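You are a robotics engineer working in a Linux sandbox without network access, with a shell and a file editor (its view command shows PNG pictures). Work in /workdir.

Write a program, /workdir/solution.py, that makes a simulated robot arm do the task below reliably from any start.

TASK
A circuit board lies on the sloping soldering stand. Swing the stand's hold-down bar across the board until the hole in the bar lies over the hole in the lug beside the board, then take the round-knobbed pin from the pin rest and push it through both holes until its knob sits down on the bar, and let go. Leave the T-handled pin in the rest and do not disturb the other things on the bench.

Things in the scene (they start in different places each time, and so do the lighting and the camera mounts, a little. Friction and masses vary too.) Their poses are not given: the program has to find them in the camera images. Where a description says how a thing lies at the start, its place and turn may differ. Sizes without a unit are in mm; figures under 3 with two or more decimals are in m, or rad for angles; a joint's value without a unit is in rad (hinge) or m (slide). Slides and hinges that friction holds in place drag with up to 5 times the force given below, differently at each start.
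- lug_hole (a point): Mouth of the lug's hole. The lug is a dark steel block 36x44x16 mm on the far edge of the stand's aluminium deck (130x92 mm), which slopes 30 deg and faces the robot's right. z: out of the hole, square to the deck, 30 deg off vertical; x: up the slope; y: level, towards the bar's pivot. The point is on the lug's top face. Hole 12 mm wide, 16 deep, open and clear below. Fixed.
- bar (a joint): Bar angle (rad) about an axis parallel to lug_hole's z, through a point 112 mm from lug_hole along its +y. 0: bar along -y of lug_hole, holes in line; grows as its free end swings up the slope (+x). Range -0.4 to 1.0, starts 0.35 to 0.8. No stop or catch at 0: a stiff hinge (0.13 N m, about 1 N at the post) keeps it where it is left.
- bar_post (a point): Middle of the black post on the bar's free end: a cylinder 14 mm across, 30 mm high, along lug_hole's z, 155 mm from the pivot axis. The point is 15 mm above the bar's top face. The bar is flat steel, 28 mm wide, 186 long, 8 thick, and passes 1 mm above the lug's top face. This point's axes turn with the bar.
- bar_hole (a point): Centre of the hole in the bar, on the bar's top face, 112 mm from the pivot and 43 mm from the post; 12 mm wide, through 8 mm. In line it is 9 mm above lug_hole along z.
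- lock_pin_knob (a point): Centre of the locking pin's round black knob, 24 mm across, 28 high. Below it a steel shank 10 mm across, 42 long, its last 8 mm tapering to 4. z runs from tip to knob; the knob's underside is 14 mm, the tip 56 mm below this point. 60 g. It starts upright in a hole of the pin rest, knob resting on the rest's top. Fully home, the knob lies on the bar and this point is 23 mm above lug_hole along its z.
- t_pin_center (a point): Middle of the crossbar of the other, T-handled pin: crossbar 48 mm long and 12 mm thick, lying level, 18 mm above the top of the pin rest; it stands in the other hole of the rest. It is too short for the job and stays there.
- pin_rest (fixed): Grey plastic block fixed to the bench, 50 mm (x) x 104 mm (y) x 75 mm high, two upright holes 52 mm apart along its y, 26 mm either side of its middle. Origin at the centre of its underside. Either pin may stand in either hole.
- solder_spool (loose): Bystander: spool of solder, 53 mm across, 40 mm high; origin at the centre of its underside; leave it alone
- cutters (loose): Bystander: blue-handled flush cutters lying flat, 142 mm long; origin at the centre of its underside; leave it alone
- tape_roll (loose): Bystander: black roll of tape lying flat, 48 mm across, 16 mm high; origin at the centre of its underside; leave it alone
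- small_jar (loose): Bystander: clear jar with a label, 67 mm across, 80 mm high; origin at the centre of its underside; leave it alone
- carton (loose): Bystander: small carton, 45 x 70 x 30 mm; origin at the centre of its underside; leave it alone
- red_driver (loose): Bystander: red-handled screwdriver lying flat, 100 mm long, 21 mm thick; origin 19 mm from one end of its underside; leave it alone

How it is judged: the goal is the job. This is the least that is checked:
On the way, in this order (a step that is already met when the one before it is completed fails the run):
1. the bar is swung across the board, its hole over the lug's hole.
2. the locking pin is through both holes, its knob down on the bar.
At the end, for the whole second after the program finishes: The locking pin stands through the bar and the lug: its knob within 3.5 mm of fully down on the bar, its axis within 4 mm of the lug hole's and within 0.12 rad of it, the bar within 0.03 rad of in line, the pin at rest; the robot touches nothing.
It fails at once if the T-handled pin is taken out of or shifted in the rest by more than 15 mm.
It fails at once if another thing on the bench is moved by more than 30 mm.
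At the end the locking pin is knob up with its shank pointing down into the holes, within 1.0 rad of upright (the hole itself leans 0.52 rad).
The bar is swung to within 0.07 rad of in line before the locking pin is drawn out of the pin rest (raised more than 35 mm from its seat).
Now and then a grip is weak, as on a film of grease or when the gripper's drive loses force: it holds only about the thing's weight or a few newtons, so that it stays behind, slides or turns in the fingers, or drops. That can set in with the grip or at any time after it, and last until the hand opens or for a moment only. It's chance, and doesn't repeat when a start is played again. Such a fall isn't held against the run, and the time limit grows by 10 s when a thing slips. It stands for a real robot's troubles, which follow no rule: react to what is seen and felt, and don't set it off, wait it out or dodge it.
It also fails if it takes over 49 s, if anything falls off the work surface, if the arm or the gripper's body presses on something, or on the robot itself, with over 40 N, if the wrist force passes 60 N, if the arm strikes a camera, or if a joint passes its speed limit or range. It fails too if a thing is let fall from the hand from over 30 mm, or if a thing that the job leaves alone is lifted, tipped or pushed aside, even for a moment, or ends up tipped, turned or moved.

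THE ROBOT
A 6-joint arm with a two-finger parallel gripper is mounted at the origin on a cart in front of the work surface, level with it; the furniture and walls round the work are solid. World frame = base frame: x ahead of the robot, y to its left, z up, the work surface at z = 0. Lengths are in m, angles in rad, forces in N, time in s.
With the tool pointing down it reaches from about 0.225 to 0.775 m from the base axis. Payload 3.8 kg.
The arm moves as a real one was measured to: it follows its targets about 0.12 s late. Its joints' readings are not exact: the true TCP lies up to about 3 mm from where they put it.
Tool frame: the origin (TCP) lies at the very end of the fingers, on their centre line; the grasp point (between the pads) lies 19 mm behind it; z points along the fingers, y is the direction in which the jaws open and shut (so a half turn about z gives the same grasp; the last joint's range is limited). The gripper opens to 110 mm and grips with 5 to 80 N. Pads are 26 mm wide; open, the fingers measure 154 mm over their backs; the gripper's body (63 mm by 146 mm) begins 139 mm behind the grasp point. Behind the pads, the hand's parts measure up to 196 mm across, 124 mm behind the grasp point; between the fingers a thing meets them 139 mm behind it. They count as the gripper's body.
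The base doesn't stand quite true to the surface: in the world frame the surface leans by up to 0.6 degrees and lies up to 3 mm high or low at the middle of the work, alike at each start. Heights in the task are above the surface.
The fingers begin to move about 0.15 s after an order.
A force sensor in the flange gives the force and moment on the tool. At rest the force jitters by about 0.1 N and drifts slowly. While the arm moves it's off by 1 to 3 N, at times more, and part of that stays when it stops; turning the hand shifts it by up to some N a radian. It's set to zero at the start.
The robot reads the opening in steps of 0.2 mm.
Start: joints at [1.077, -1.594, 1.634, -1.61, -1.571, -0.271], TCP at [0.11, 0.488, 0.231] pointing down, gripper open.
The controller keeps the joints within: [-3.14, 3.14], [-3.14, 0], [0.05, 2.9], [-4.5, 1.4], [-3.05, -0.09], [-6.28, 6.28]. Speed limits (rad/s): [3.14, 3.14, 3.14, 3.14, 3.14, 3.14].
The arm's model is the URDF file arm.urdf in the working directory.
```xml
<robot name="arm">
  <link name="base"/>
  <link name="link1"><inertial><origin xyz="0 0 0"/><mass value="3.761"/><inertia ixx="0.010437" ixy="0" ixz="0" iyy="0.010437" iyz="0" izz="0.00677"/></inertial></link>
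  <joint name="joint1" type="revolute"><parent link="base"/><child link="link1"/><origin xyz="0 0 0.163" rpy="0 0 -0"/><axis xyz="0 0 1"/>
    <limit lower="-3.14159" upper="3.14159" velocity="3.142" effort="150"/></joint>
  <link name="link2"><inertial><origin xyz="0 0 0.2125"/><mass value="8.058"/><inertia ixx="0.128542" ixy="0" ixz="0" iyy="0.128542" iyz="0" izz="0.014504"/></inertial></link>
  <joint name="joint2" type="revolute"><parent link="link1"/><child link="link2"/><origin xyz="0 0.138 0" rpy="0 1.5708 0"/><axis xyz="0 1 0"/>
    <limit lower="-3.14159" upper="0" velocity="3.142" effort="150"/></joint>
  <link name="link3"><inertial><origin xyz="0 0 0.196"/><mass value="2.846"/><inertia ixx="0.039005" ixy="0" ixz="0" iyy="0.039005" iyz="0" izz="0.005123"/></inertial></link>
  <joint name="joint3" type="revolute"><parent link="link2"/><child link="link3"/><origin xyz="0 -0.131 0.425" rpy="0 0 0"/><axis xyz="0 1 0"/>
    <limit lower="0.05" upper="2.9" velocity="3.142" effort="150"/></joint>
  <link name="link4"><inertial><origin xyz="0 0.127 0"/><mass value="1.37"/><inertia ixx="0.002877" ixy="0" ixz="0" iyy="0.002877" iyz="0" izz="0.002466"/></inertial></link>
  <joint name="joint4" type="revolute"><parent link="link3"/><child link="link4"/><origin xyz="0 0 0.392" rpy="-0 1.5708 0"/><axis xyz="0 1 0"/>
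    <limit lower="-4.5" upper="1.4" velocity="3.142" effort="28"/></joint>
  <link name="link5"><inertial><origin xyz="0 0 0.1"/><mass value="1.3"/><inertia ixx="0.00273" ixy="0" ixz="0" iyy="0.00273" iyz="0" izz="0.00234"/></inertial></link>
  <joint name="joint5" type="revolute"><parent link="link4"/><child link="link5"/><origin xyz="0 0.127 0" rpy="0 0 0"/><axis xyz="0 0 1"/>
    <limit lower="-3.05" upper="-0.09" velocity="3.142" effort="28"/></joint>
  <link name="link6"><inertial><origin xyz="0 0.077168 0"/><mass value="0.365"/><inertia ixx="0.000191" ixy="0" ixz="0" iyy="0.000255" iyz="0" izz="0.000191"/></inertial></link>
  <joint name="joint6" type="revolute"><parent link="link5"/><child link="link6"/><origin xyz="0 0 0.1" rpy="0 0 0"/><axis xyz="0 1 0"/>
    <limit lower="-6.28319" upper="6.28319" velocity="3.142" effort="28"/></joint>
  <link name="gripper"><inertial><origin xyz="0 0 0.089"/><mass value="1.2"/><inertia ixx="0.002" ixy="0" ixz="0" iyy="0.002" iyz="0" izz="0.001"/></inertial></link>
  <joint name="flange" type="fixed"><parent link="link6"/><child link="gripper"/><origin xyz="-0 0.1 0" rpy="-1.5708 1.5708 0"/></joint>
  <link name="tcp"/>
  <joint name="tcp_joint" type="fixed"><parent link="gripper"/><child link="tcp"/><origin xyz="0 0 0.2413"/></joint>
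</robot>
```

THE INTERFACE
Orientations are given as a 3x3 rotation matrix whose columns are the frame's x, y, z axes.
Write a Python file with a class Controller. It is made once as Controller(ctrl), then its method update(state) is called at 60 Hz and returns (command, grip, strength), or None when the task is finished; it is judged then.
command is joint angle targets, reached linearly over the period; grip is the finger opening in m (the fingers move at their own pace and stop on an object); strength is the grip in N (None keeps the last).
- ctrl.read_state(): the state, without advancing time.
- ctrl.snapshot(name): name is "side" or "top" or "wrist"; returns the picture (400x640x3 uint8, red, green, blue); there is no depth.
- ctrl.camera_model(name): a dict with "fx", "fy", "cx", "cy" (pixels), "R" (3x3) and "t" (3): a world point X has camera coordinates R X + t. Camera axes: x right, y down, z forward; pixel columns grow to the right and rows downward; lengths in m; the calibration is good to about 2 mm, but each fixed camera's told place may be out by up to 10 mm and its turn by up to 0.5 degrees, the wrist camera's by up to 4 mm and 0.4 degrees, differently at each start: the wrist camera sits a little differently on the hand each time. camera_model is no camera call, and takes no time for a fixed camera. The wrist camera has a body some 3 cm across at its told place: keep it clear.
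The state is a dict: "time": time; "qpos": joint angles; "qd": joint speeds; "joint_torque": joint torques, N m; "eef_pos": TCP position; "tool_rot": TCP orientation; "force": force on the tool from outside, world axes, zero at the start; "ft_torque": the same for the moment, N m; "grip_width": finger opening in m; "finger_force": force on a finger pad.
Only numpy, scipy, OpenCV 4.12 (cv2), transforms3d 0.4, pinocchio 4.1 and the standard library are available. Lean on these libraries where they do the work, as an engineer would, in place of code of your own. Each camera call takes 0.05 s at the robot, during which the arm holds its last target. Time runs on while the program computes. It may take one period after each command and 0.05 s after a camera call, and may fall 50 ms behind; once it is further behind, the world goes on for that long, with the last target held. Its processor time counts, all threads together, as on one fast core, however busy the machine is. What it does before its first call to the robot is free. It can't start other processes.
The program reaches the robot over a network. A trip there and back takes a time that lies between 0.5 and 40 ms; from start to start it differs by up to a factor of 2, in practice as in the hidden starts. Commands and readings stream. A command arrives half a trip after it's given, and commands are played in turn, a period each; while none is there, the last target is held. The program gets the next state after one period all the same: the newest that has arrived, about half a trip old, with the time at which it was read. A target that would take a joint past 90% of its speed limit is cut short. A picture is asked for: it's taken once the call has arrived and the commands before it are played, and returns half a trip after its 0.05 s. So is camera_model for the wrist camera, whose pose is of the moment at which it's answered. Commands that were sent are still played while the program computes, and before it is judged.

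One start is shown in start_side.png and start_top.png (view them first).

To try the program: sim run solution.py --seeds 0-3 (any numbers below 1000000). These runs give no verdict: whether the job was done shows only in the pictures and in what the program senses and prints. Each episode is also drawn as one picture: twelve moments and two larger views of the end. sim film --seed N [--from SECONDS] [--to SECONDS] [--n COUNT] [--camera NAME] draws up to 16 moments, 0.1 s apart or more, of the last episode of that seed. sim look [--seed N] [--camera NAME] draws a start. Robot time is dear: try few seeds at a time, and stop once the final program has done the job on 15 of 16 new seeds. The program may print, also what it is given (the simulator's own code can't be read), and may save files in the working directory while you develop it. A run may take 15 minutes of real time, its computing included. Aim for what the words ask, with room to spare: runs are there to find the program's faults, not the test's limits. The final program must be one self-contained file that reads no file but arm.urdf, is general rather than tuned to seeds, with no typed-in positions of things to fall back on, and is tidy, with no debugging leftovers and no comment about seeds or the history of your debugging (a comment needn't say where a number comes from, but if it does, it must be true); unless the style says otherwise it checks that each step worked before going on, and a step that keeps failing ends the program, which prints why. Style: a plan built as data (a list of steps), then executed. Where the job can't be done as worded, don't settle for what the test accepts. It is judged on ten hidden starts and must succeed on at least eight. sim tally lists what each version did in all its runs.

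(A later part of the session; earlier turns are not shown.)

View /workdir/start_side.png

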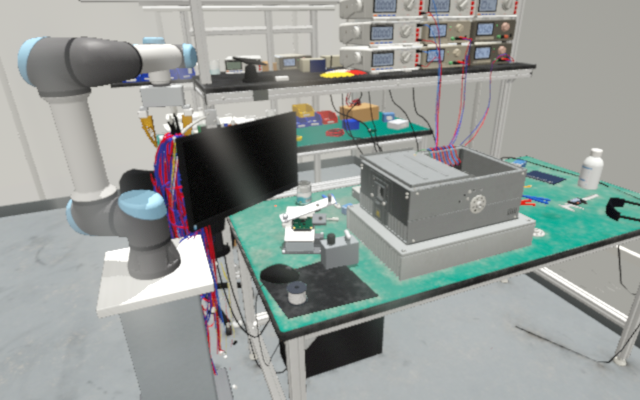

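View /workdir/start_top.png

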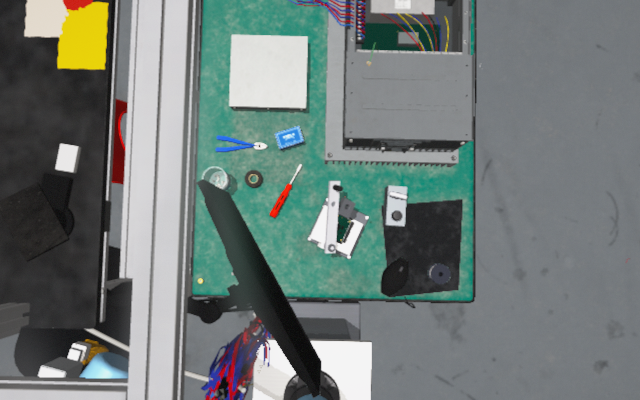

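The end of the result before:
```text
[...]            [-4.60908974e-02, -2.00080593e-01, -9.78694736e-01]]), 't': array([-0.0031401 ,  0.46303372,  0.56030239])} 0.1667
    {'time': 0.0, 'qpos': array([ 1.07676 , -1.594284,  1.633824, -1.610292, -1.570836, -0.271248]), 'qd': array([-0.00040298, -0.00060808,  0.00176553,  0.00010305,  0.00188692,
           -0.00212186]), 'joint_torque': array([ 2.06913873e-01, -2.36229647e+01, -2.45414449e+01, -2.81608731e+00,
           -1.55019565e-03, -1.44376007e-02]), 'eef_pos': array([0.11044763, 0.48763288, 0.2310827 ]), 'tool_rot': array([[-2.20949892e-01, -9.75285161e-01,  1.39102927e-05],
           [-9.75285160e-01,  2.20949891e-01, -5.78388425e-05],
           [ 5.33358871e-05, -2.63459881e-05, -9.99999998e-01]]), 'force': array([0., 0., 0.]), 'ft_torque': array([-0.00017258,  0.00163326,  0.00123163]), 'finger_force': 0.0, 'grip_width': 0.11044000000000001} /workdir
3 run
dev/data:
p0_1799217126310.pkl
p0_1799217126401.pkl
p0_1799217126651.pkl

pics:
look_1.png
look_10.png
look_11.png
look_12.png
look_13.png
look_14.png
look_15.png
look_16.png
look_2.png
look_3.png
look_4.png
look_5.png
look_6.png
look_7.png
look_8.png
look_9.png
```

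```bash
cd /workdir; cat > dev/geo.py <<'E'
import numpy as np, pickle, glob, cv2
np.set_printoptions(precision=4,suppress=True)
D=[pickle.load(open(f,'rb')) for f in sorted(glob.glob('dev/data/p0_*.pkl'))]
def ray(m,u,v):
    R,t=m['R'],m['t']; d=R.T@np.array([(u-m['cx'])/m['fx'],(v-m['cy'])/m['fy'],1]); return -R.T@t,d/np.linalg.norm(d)
def tri(obs):
    A=np.zeros((3,3));b=np.zeros(3)
    for m,u,v in obs:
        o,d=ray(m,u,v);P=np.eye(3)-np.outer(d,d);A+=P;b+=P@o
    X=np.linalg.solve(A,b); return X,[np.linalg.norm(np.cross(X-ray(*o)[0],ray(*o)[1])) for o in obs]
if __name__=='__main__':
  for d in D:
    st=d['state'];m=d['wrist'][1]
    Rt,p=st['tool_rot'],st['eef_pos']
    print('cam in tool',Rt.T@(-m['R'].T@m['t']-p));print(Rt.T@m['R'].T)
    for n in('side','top'):print(n,-d[n][1]['R'].T@d[n][1]['t'])
  d=D[0]
  for n in('side','top'):
    cv2.imwrite(f'/tmp/{n}.png',cv2.resize(d[n][0][:,:,::-1],None,fx=3,fy=3,interpolation=cv2.INTER_CUBIC))
E
python3 dev/geo.py
```

View /tmp/side.png

View /tmp/top.png

```text
cam in tool [-0.0682 -0.0033 -0.2222]
[[-0.0004  0.9787  0.2053]
 [-1.     -0.0005  0.0008]
 [ 0.0009 -0.2053  0.9787]]
side [ 0.0951 -1.1374  0.6846]
top [ 0.4439 -0.0304  1.4634]
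cam in tool [-0.0682 -0.0033 -0.2222]
[[-0.0003  0.9787  0.2053]
 [-1.     -0.0005  0.0007]
 [ 0.0008 -0.2053  0.9787]]
side [ 0.0713 -1.1394  0.6649]
top [ 0.4595 -0.0117  1.4378]
cam in tool [-0.0682 -0.0033 -0.2222]
[[-0.0004  0.9787  0.2053]
 [-1.     -0.0005  0.0007]
 [ 0.0008 -0.2053  0.9787]]
side [ 0.0889 -1.1348  0.6887]
top [ 0.4544 -0.0209  1.4301]
```

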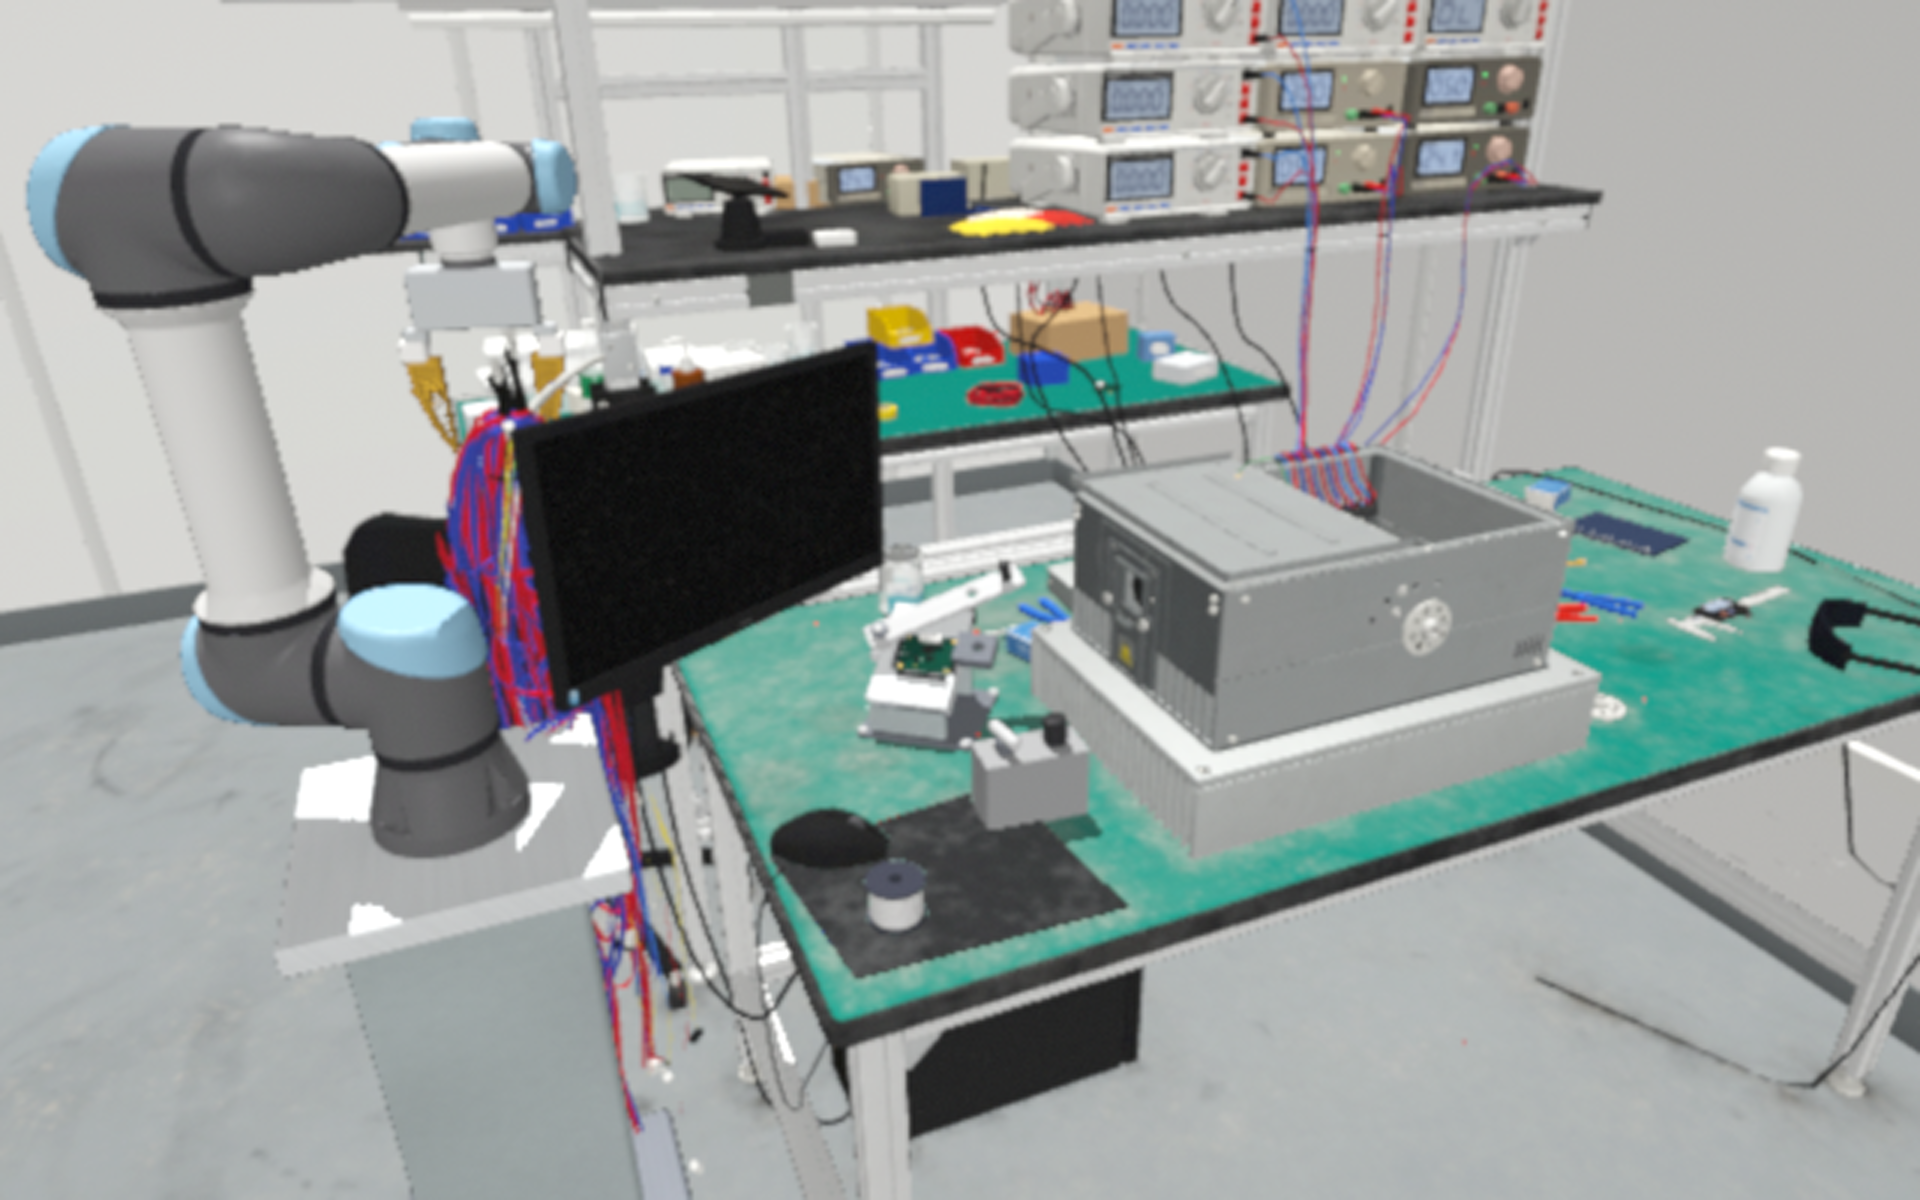

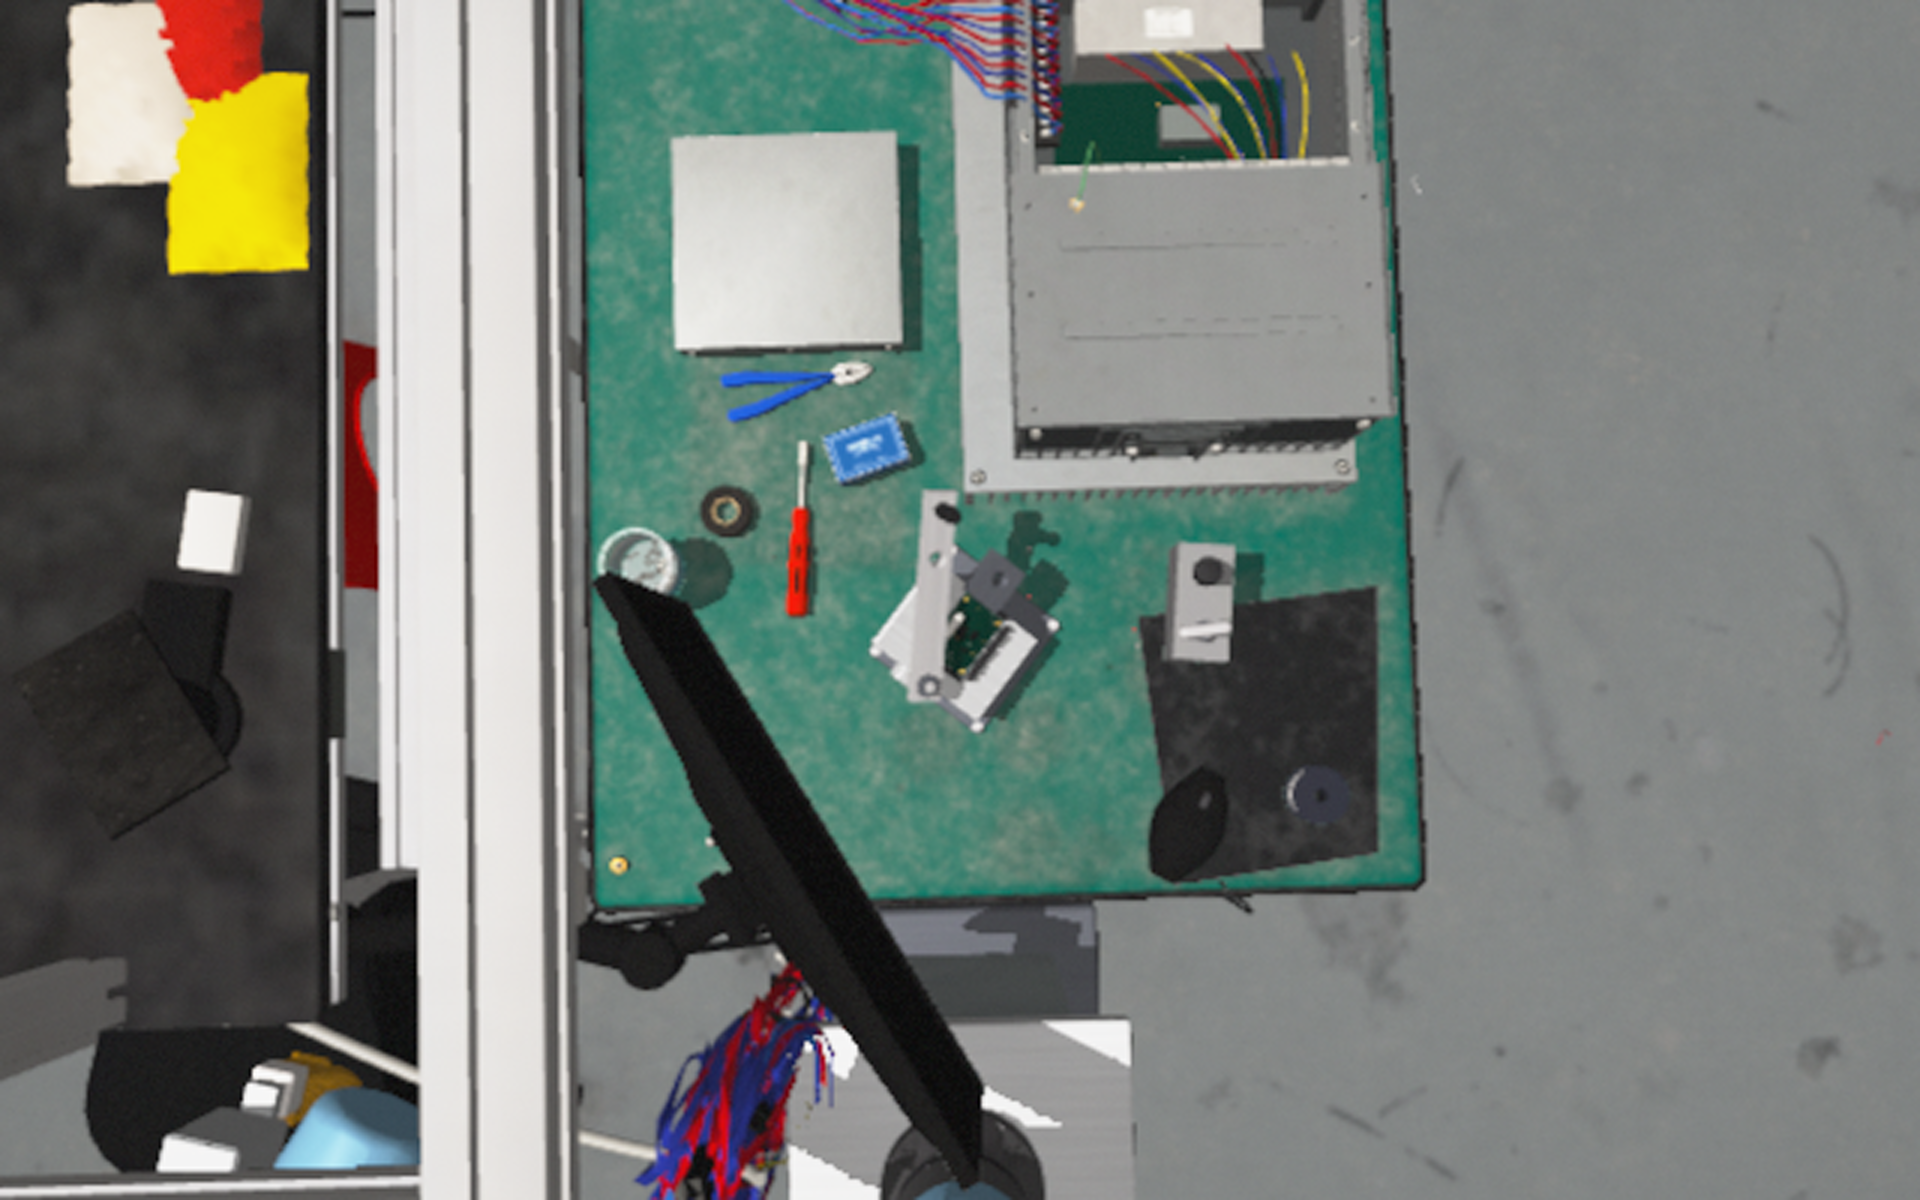

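```bash
cd /workdir; cat > dev/g2.py <<'E'
from geo import *
d=D[0];S=d['side'][1];T=d['top'][1]
f=lambda u:(u+.5)/3-.5
def t(n,a,b):print(n,tri([(S,f(a[0]),f(a[1])),(T,f(b[0]),f(b[1]))]))
t('mon top near',(515,430),(972,1185))
t('mon top far',(875,343),(600,577))
t('mon bot near',(562,710),(983,1085))
t('mon bot far',(882,565),(690,603))
t('chassis top near right',(1228,580),(1393,413))
t('chassis top near left',(1080,480),(1015,427))
t('chassis base right',(1195,788),(1357,480))
t('chassis base left',(1035,628),(965,492))
t('table corner',(838,1020),(1422,880))
t('knob',(1054,718),(1209,571))
t('lug hole',(978,647),(997,578))
t('pivot',(878,630),(929,686))
t('post',(1005,566),(953,514))
t('barhole',(971,592),(936,557))
t('shelf corner',(603,265),(325,1015))
t('white box',(833,232),(213,530))
t('yellow',(1000,225),(240,180))
t('arm base',(650,745),(650,960))
def pl(m,u,v,z):
    o,r=ray(m,f(u),f(v));return o+r*(z-o[2])/r[2]
def py(m,u,v,y):
    o,r=ray(m,f(u),f(v));return o+r*(y-o[1])/r[1]
for y in(.4,.5,.6,.7):print(y,py(S,600,250,y),py(S,575,0,y),py(S,620,325,y),py(S,500,412,y-.3))
for z in (.6,.8,1,1.1): print(z,pl(T,580,600,z),pl(T,380,600,z),pl(T,400,1170,z))
E
cd dev; sed -i "s#dev/data#/workdir/dev/data#" geo.py; python3 g2.py
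```

```text
mon top near (array([ 0.1232, -0.0117,  0.3894]), [np.float64(0.0022004804468183092), np.float64(0.002200480446818321)])
mon top far (array([0.5453, 0.2366, 0.383 ]), [np.float64(0.0016657188074922164), np.float64(0.0016657188074923593)])
mon bot near (array([ 0.1236, -0.0188,  0.1073]), [np.float64(0.0018699546589511073), np.float64(0.0018699546589510626)])
mon bot far (array([0.5436, 0.228 , 0.1011]), [np.float64(0.0048688060568261), np.float64(0.004868806056826197)])
chassis top near right (array([ 0.6613, -0.3488,  0.2841]), [np.float64(0.002863040962834554), np.float64(0.002863040962834601)])
chassis top near left (array([ 0.664 , -0.0611,  0.2851]), [np.float64(0.00220219940103662), np.float64(0.002202199401036576)])
chassis base right (array([ 0.636, -0.365,  0.093]), [np.float64(0.004774344437713581), np.float64(0.004774344437713585)])
chassis base left (array([ 0.6385, -0.0184,  0.1003]), [np.float64(0.0009180313003828094), np.float64(0.000918031300382535)])
table corner (array([ 0.2761, -0.4298,  0.0103]), [np.float64(0.001405909607567918), np.float64(0.0014059096075680533)])
knob (array([ 0.5596, -0.2292,  0.1106]), [np.float64(0.0022308823199665025), np.float64(0.00223088231996666)])
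lug hole (array([ 0.5594, -0.0437,  0.1033]), [np.float64(0.0026468573620099314), np.float64(0.0026468573620102164)])
pivot (array([0.4658, 0.0183, 0.1144]), [np.float64(0.002902073164694912), np.float64(0.002902073164694983)])
post (array([ 0.6076, -0.0079,  0.1777]), [np.float64(0.0027456022307149833), np.float64(0.0027456022307151577)])
barhole (array([0.5744, 0.0085, 0.1456]), [np.float64(0.003660091778599479), np.float64(0.003660091778599393)])
shelf corner (array([0.2622, 0.3933, 0.4704]), [np.float64(0.0036599258339556607), np.float64(0.003659925833955648)])
white box (array([0.5696, 0.4589, 0.4849]), [np.float64(0.005411718816893612), np.float64(0.005411718816893364)])
yellow (array([0.8   , 0.4421, 0.4836]), [np.float64(0.0025446879752274777), np.float64(0.0025446879752275076)])
arm base (array([ 0.2177,  0.3148, -0.1354]), [np.float64(0.01482761494390431), np.float64(0.014827614943904333)])
0.4 [0.2581 0.4    0.4878] [0.2654 0.4    0.7543] [0.2704 0.4    0.3982] [0.1128 0.1    0.3802]
0.5 [0.2687 0.5    0.4751] [0.2765 0.5    0.7588] [0.2819 0.5    0.3796] [0.1142 0.2    0.3556]
0.6 [0.2793 0.6    0.4623] [0.2876 0.6    0.7633] [0.2933 0.6    0.361 ] [0.1156 0.3    0.331 ]
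0.7 [0.2899 0.7    0.4495] [0.2986 0.7    0.7679] [0.3047 0.7    0.3424] [0.1171 0.4    0.3064]
0.6 [0.5136 0.194  0.6   ] [0.517  0.3061 0.6   ] [0.2046 0.2963 0.6   ]
0.8 [0.4975 0.142  0.8   ] [0.5001 0.2281 0.8   ] [0.2601 0.2206 0.8   ]
1 [0.4813 0.09   1.    ] [0.4832 0.1502 1.    ] [0.3155 0.145  1.    ]
1.1 [0.4733 0.064  1.1   ] [0.4747 0.1112 1.1   ] [0.3432 0.1071 1.1   ]
```

```bash
cd /workdir; sim look --camera x; sim film --seed 0 --n 2; sim tally; python3 -c "
import cv2,numpy as np,pickle,glob
D=[pickle.load(open(f,'rb')) for f in sorted(glob.glob('dev/data/p0_*.pkl'))]
cv2.imwrite('/tmp/a.png',np.vstack([np.hstack([d['top'][0],d['side'][0],d['wrist'][0]])[:,:,::-1] for d in D]))
"
```

View /tmp/a.png

```text
picture: /workdir/pics/part_0_0.png
version 1, dev/probe0.py: 3 runs, on seeds 0-2; peak wrist force 0 N, highest fall 0 mm, largest shift of a thing to be left alone 0 mm
The program as it stands hasn't run.
refused: cameras: side, top, wrist
```

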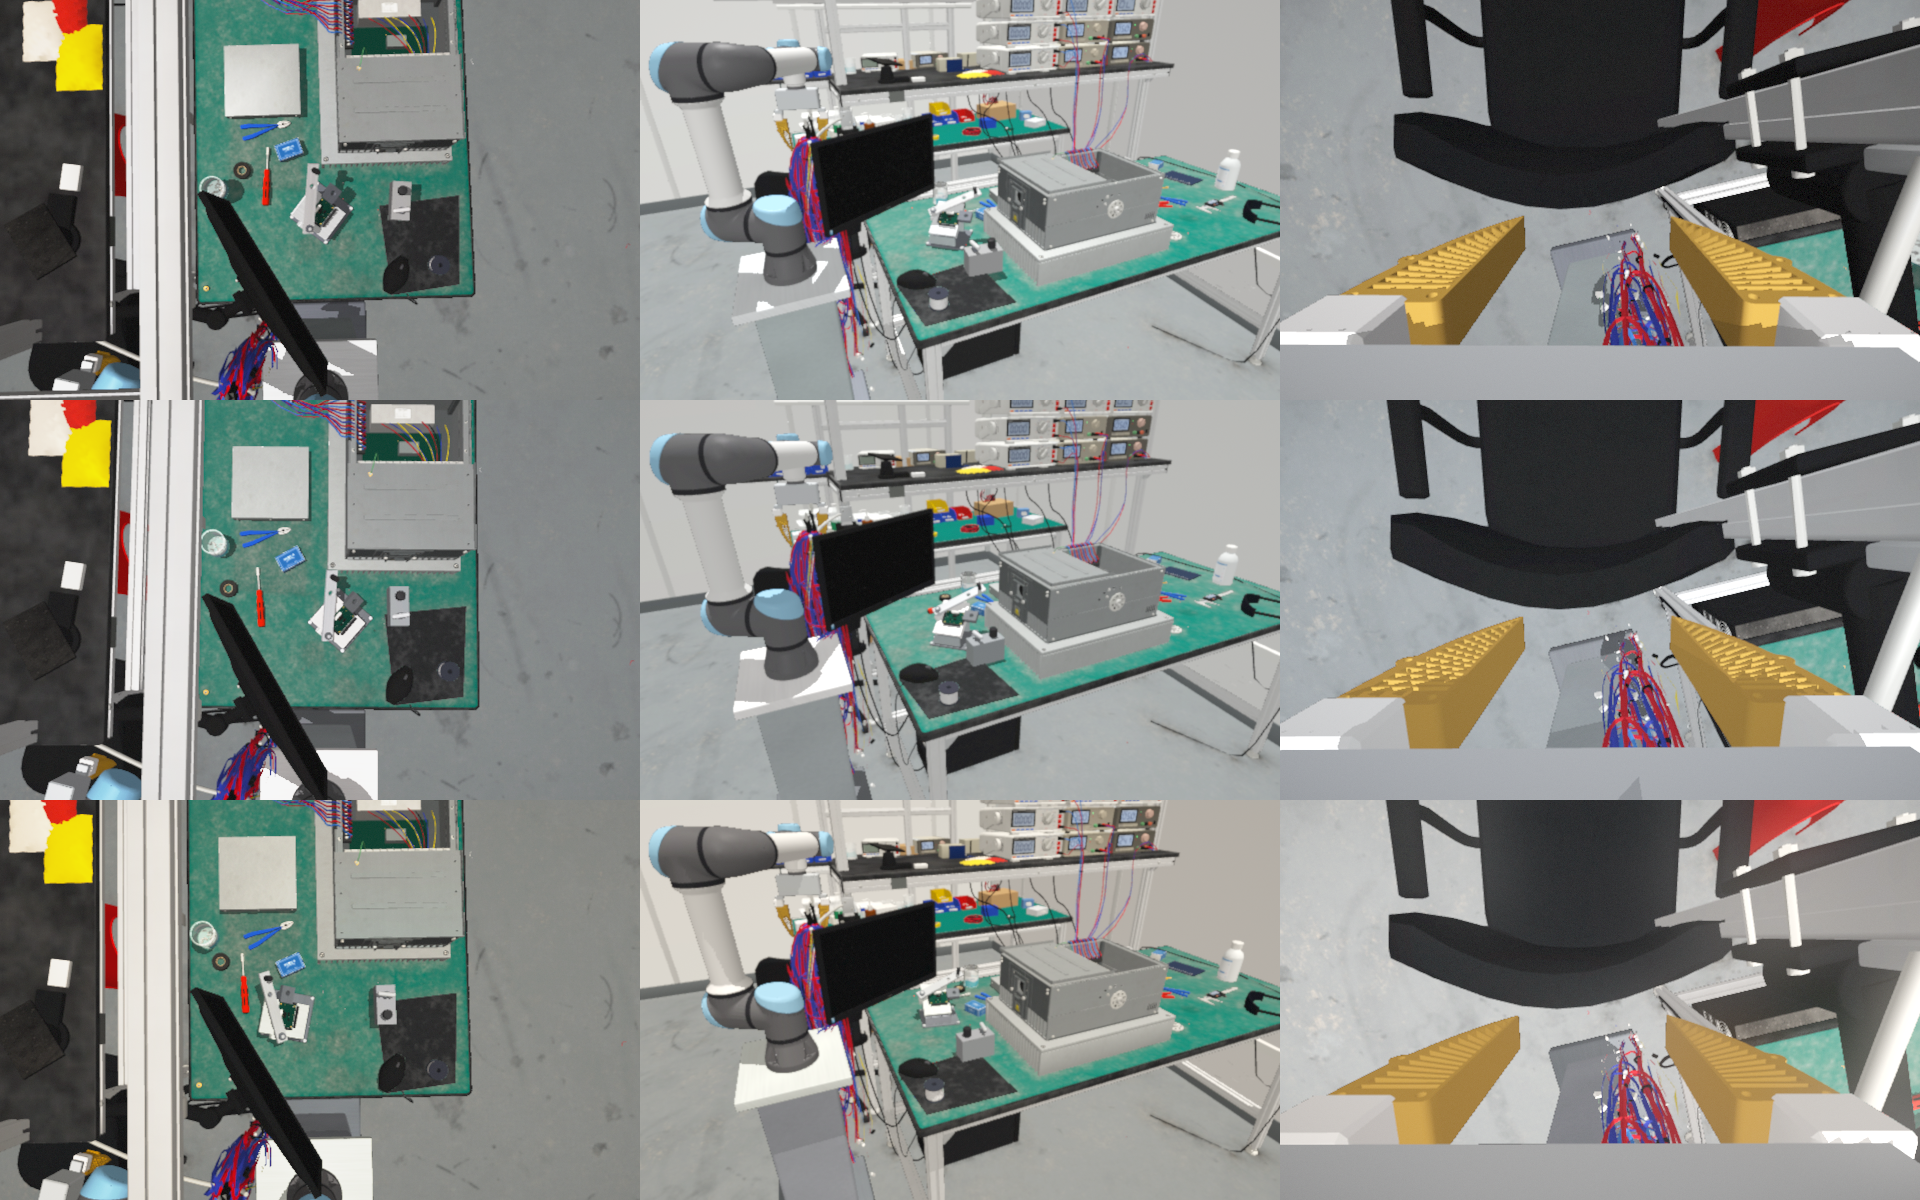

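```bash
cd /workdir; mkdir -p dev/looks; for s in $(seq 0 39); do for c in top side; do p=$(sim look --seed $s --camera $c | awk '{print $2}'); mv $p dev/looks/${c}_$s.png; done; done; python3 -c "
import cv2,numpy as np
ims=[cv2.resize(cv2.imread(f'dev/looks/side_{i}.png')[:70,:380],None,fx=1.6,fy=1.6,interpolation=cv2.INTER_CUBIC) for i in range(30)]
cv2.imwrite('/tmp/a.png',np.vstack([np.hstack(ims[i*3:i*3+3]) for i in range(10)]))
ims=[cv2.imread(f'dev/looks/top_{i}.png')[80:400,100:480] for i in range(12,32)]
cv2.imwrite('/tmp/b.png',np.vstack([np.hstack(ims[i*5:i*5+5]) for i in range(4)]))
"
```

View /tmp/a.png

View /tmp/b.png

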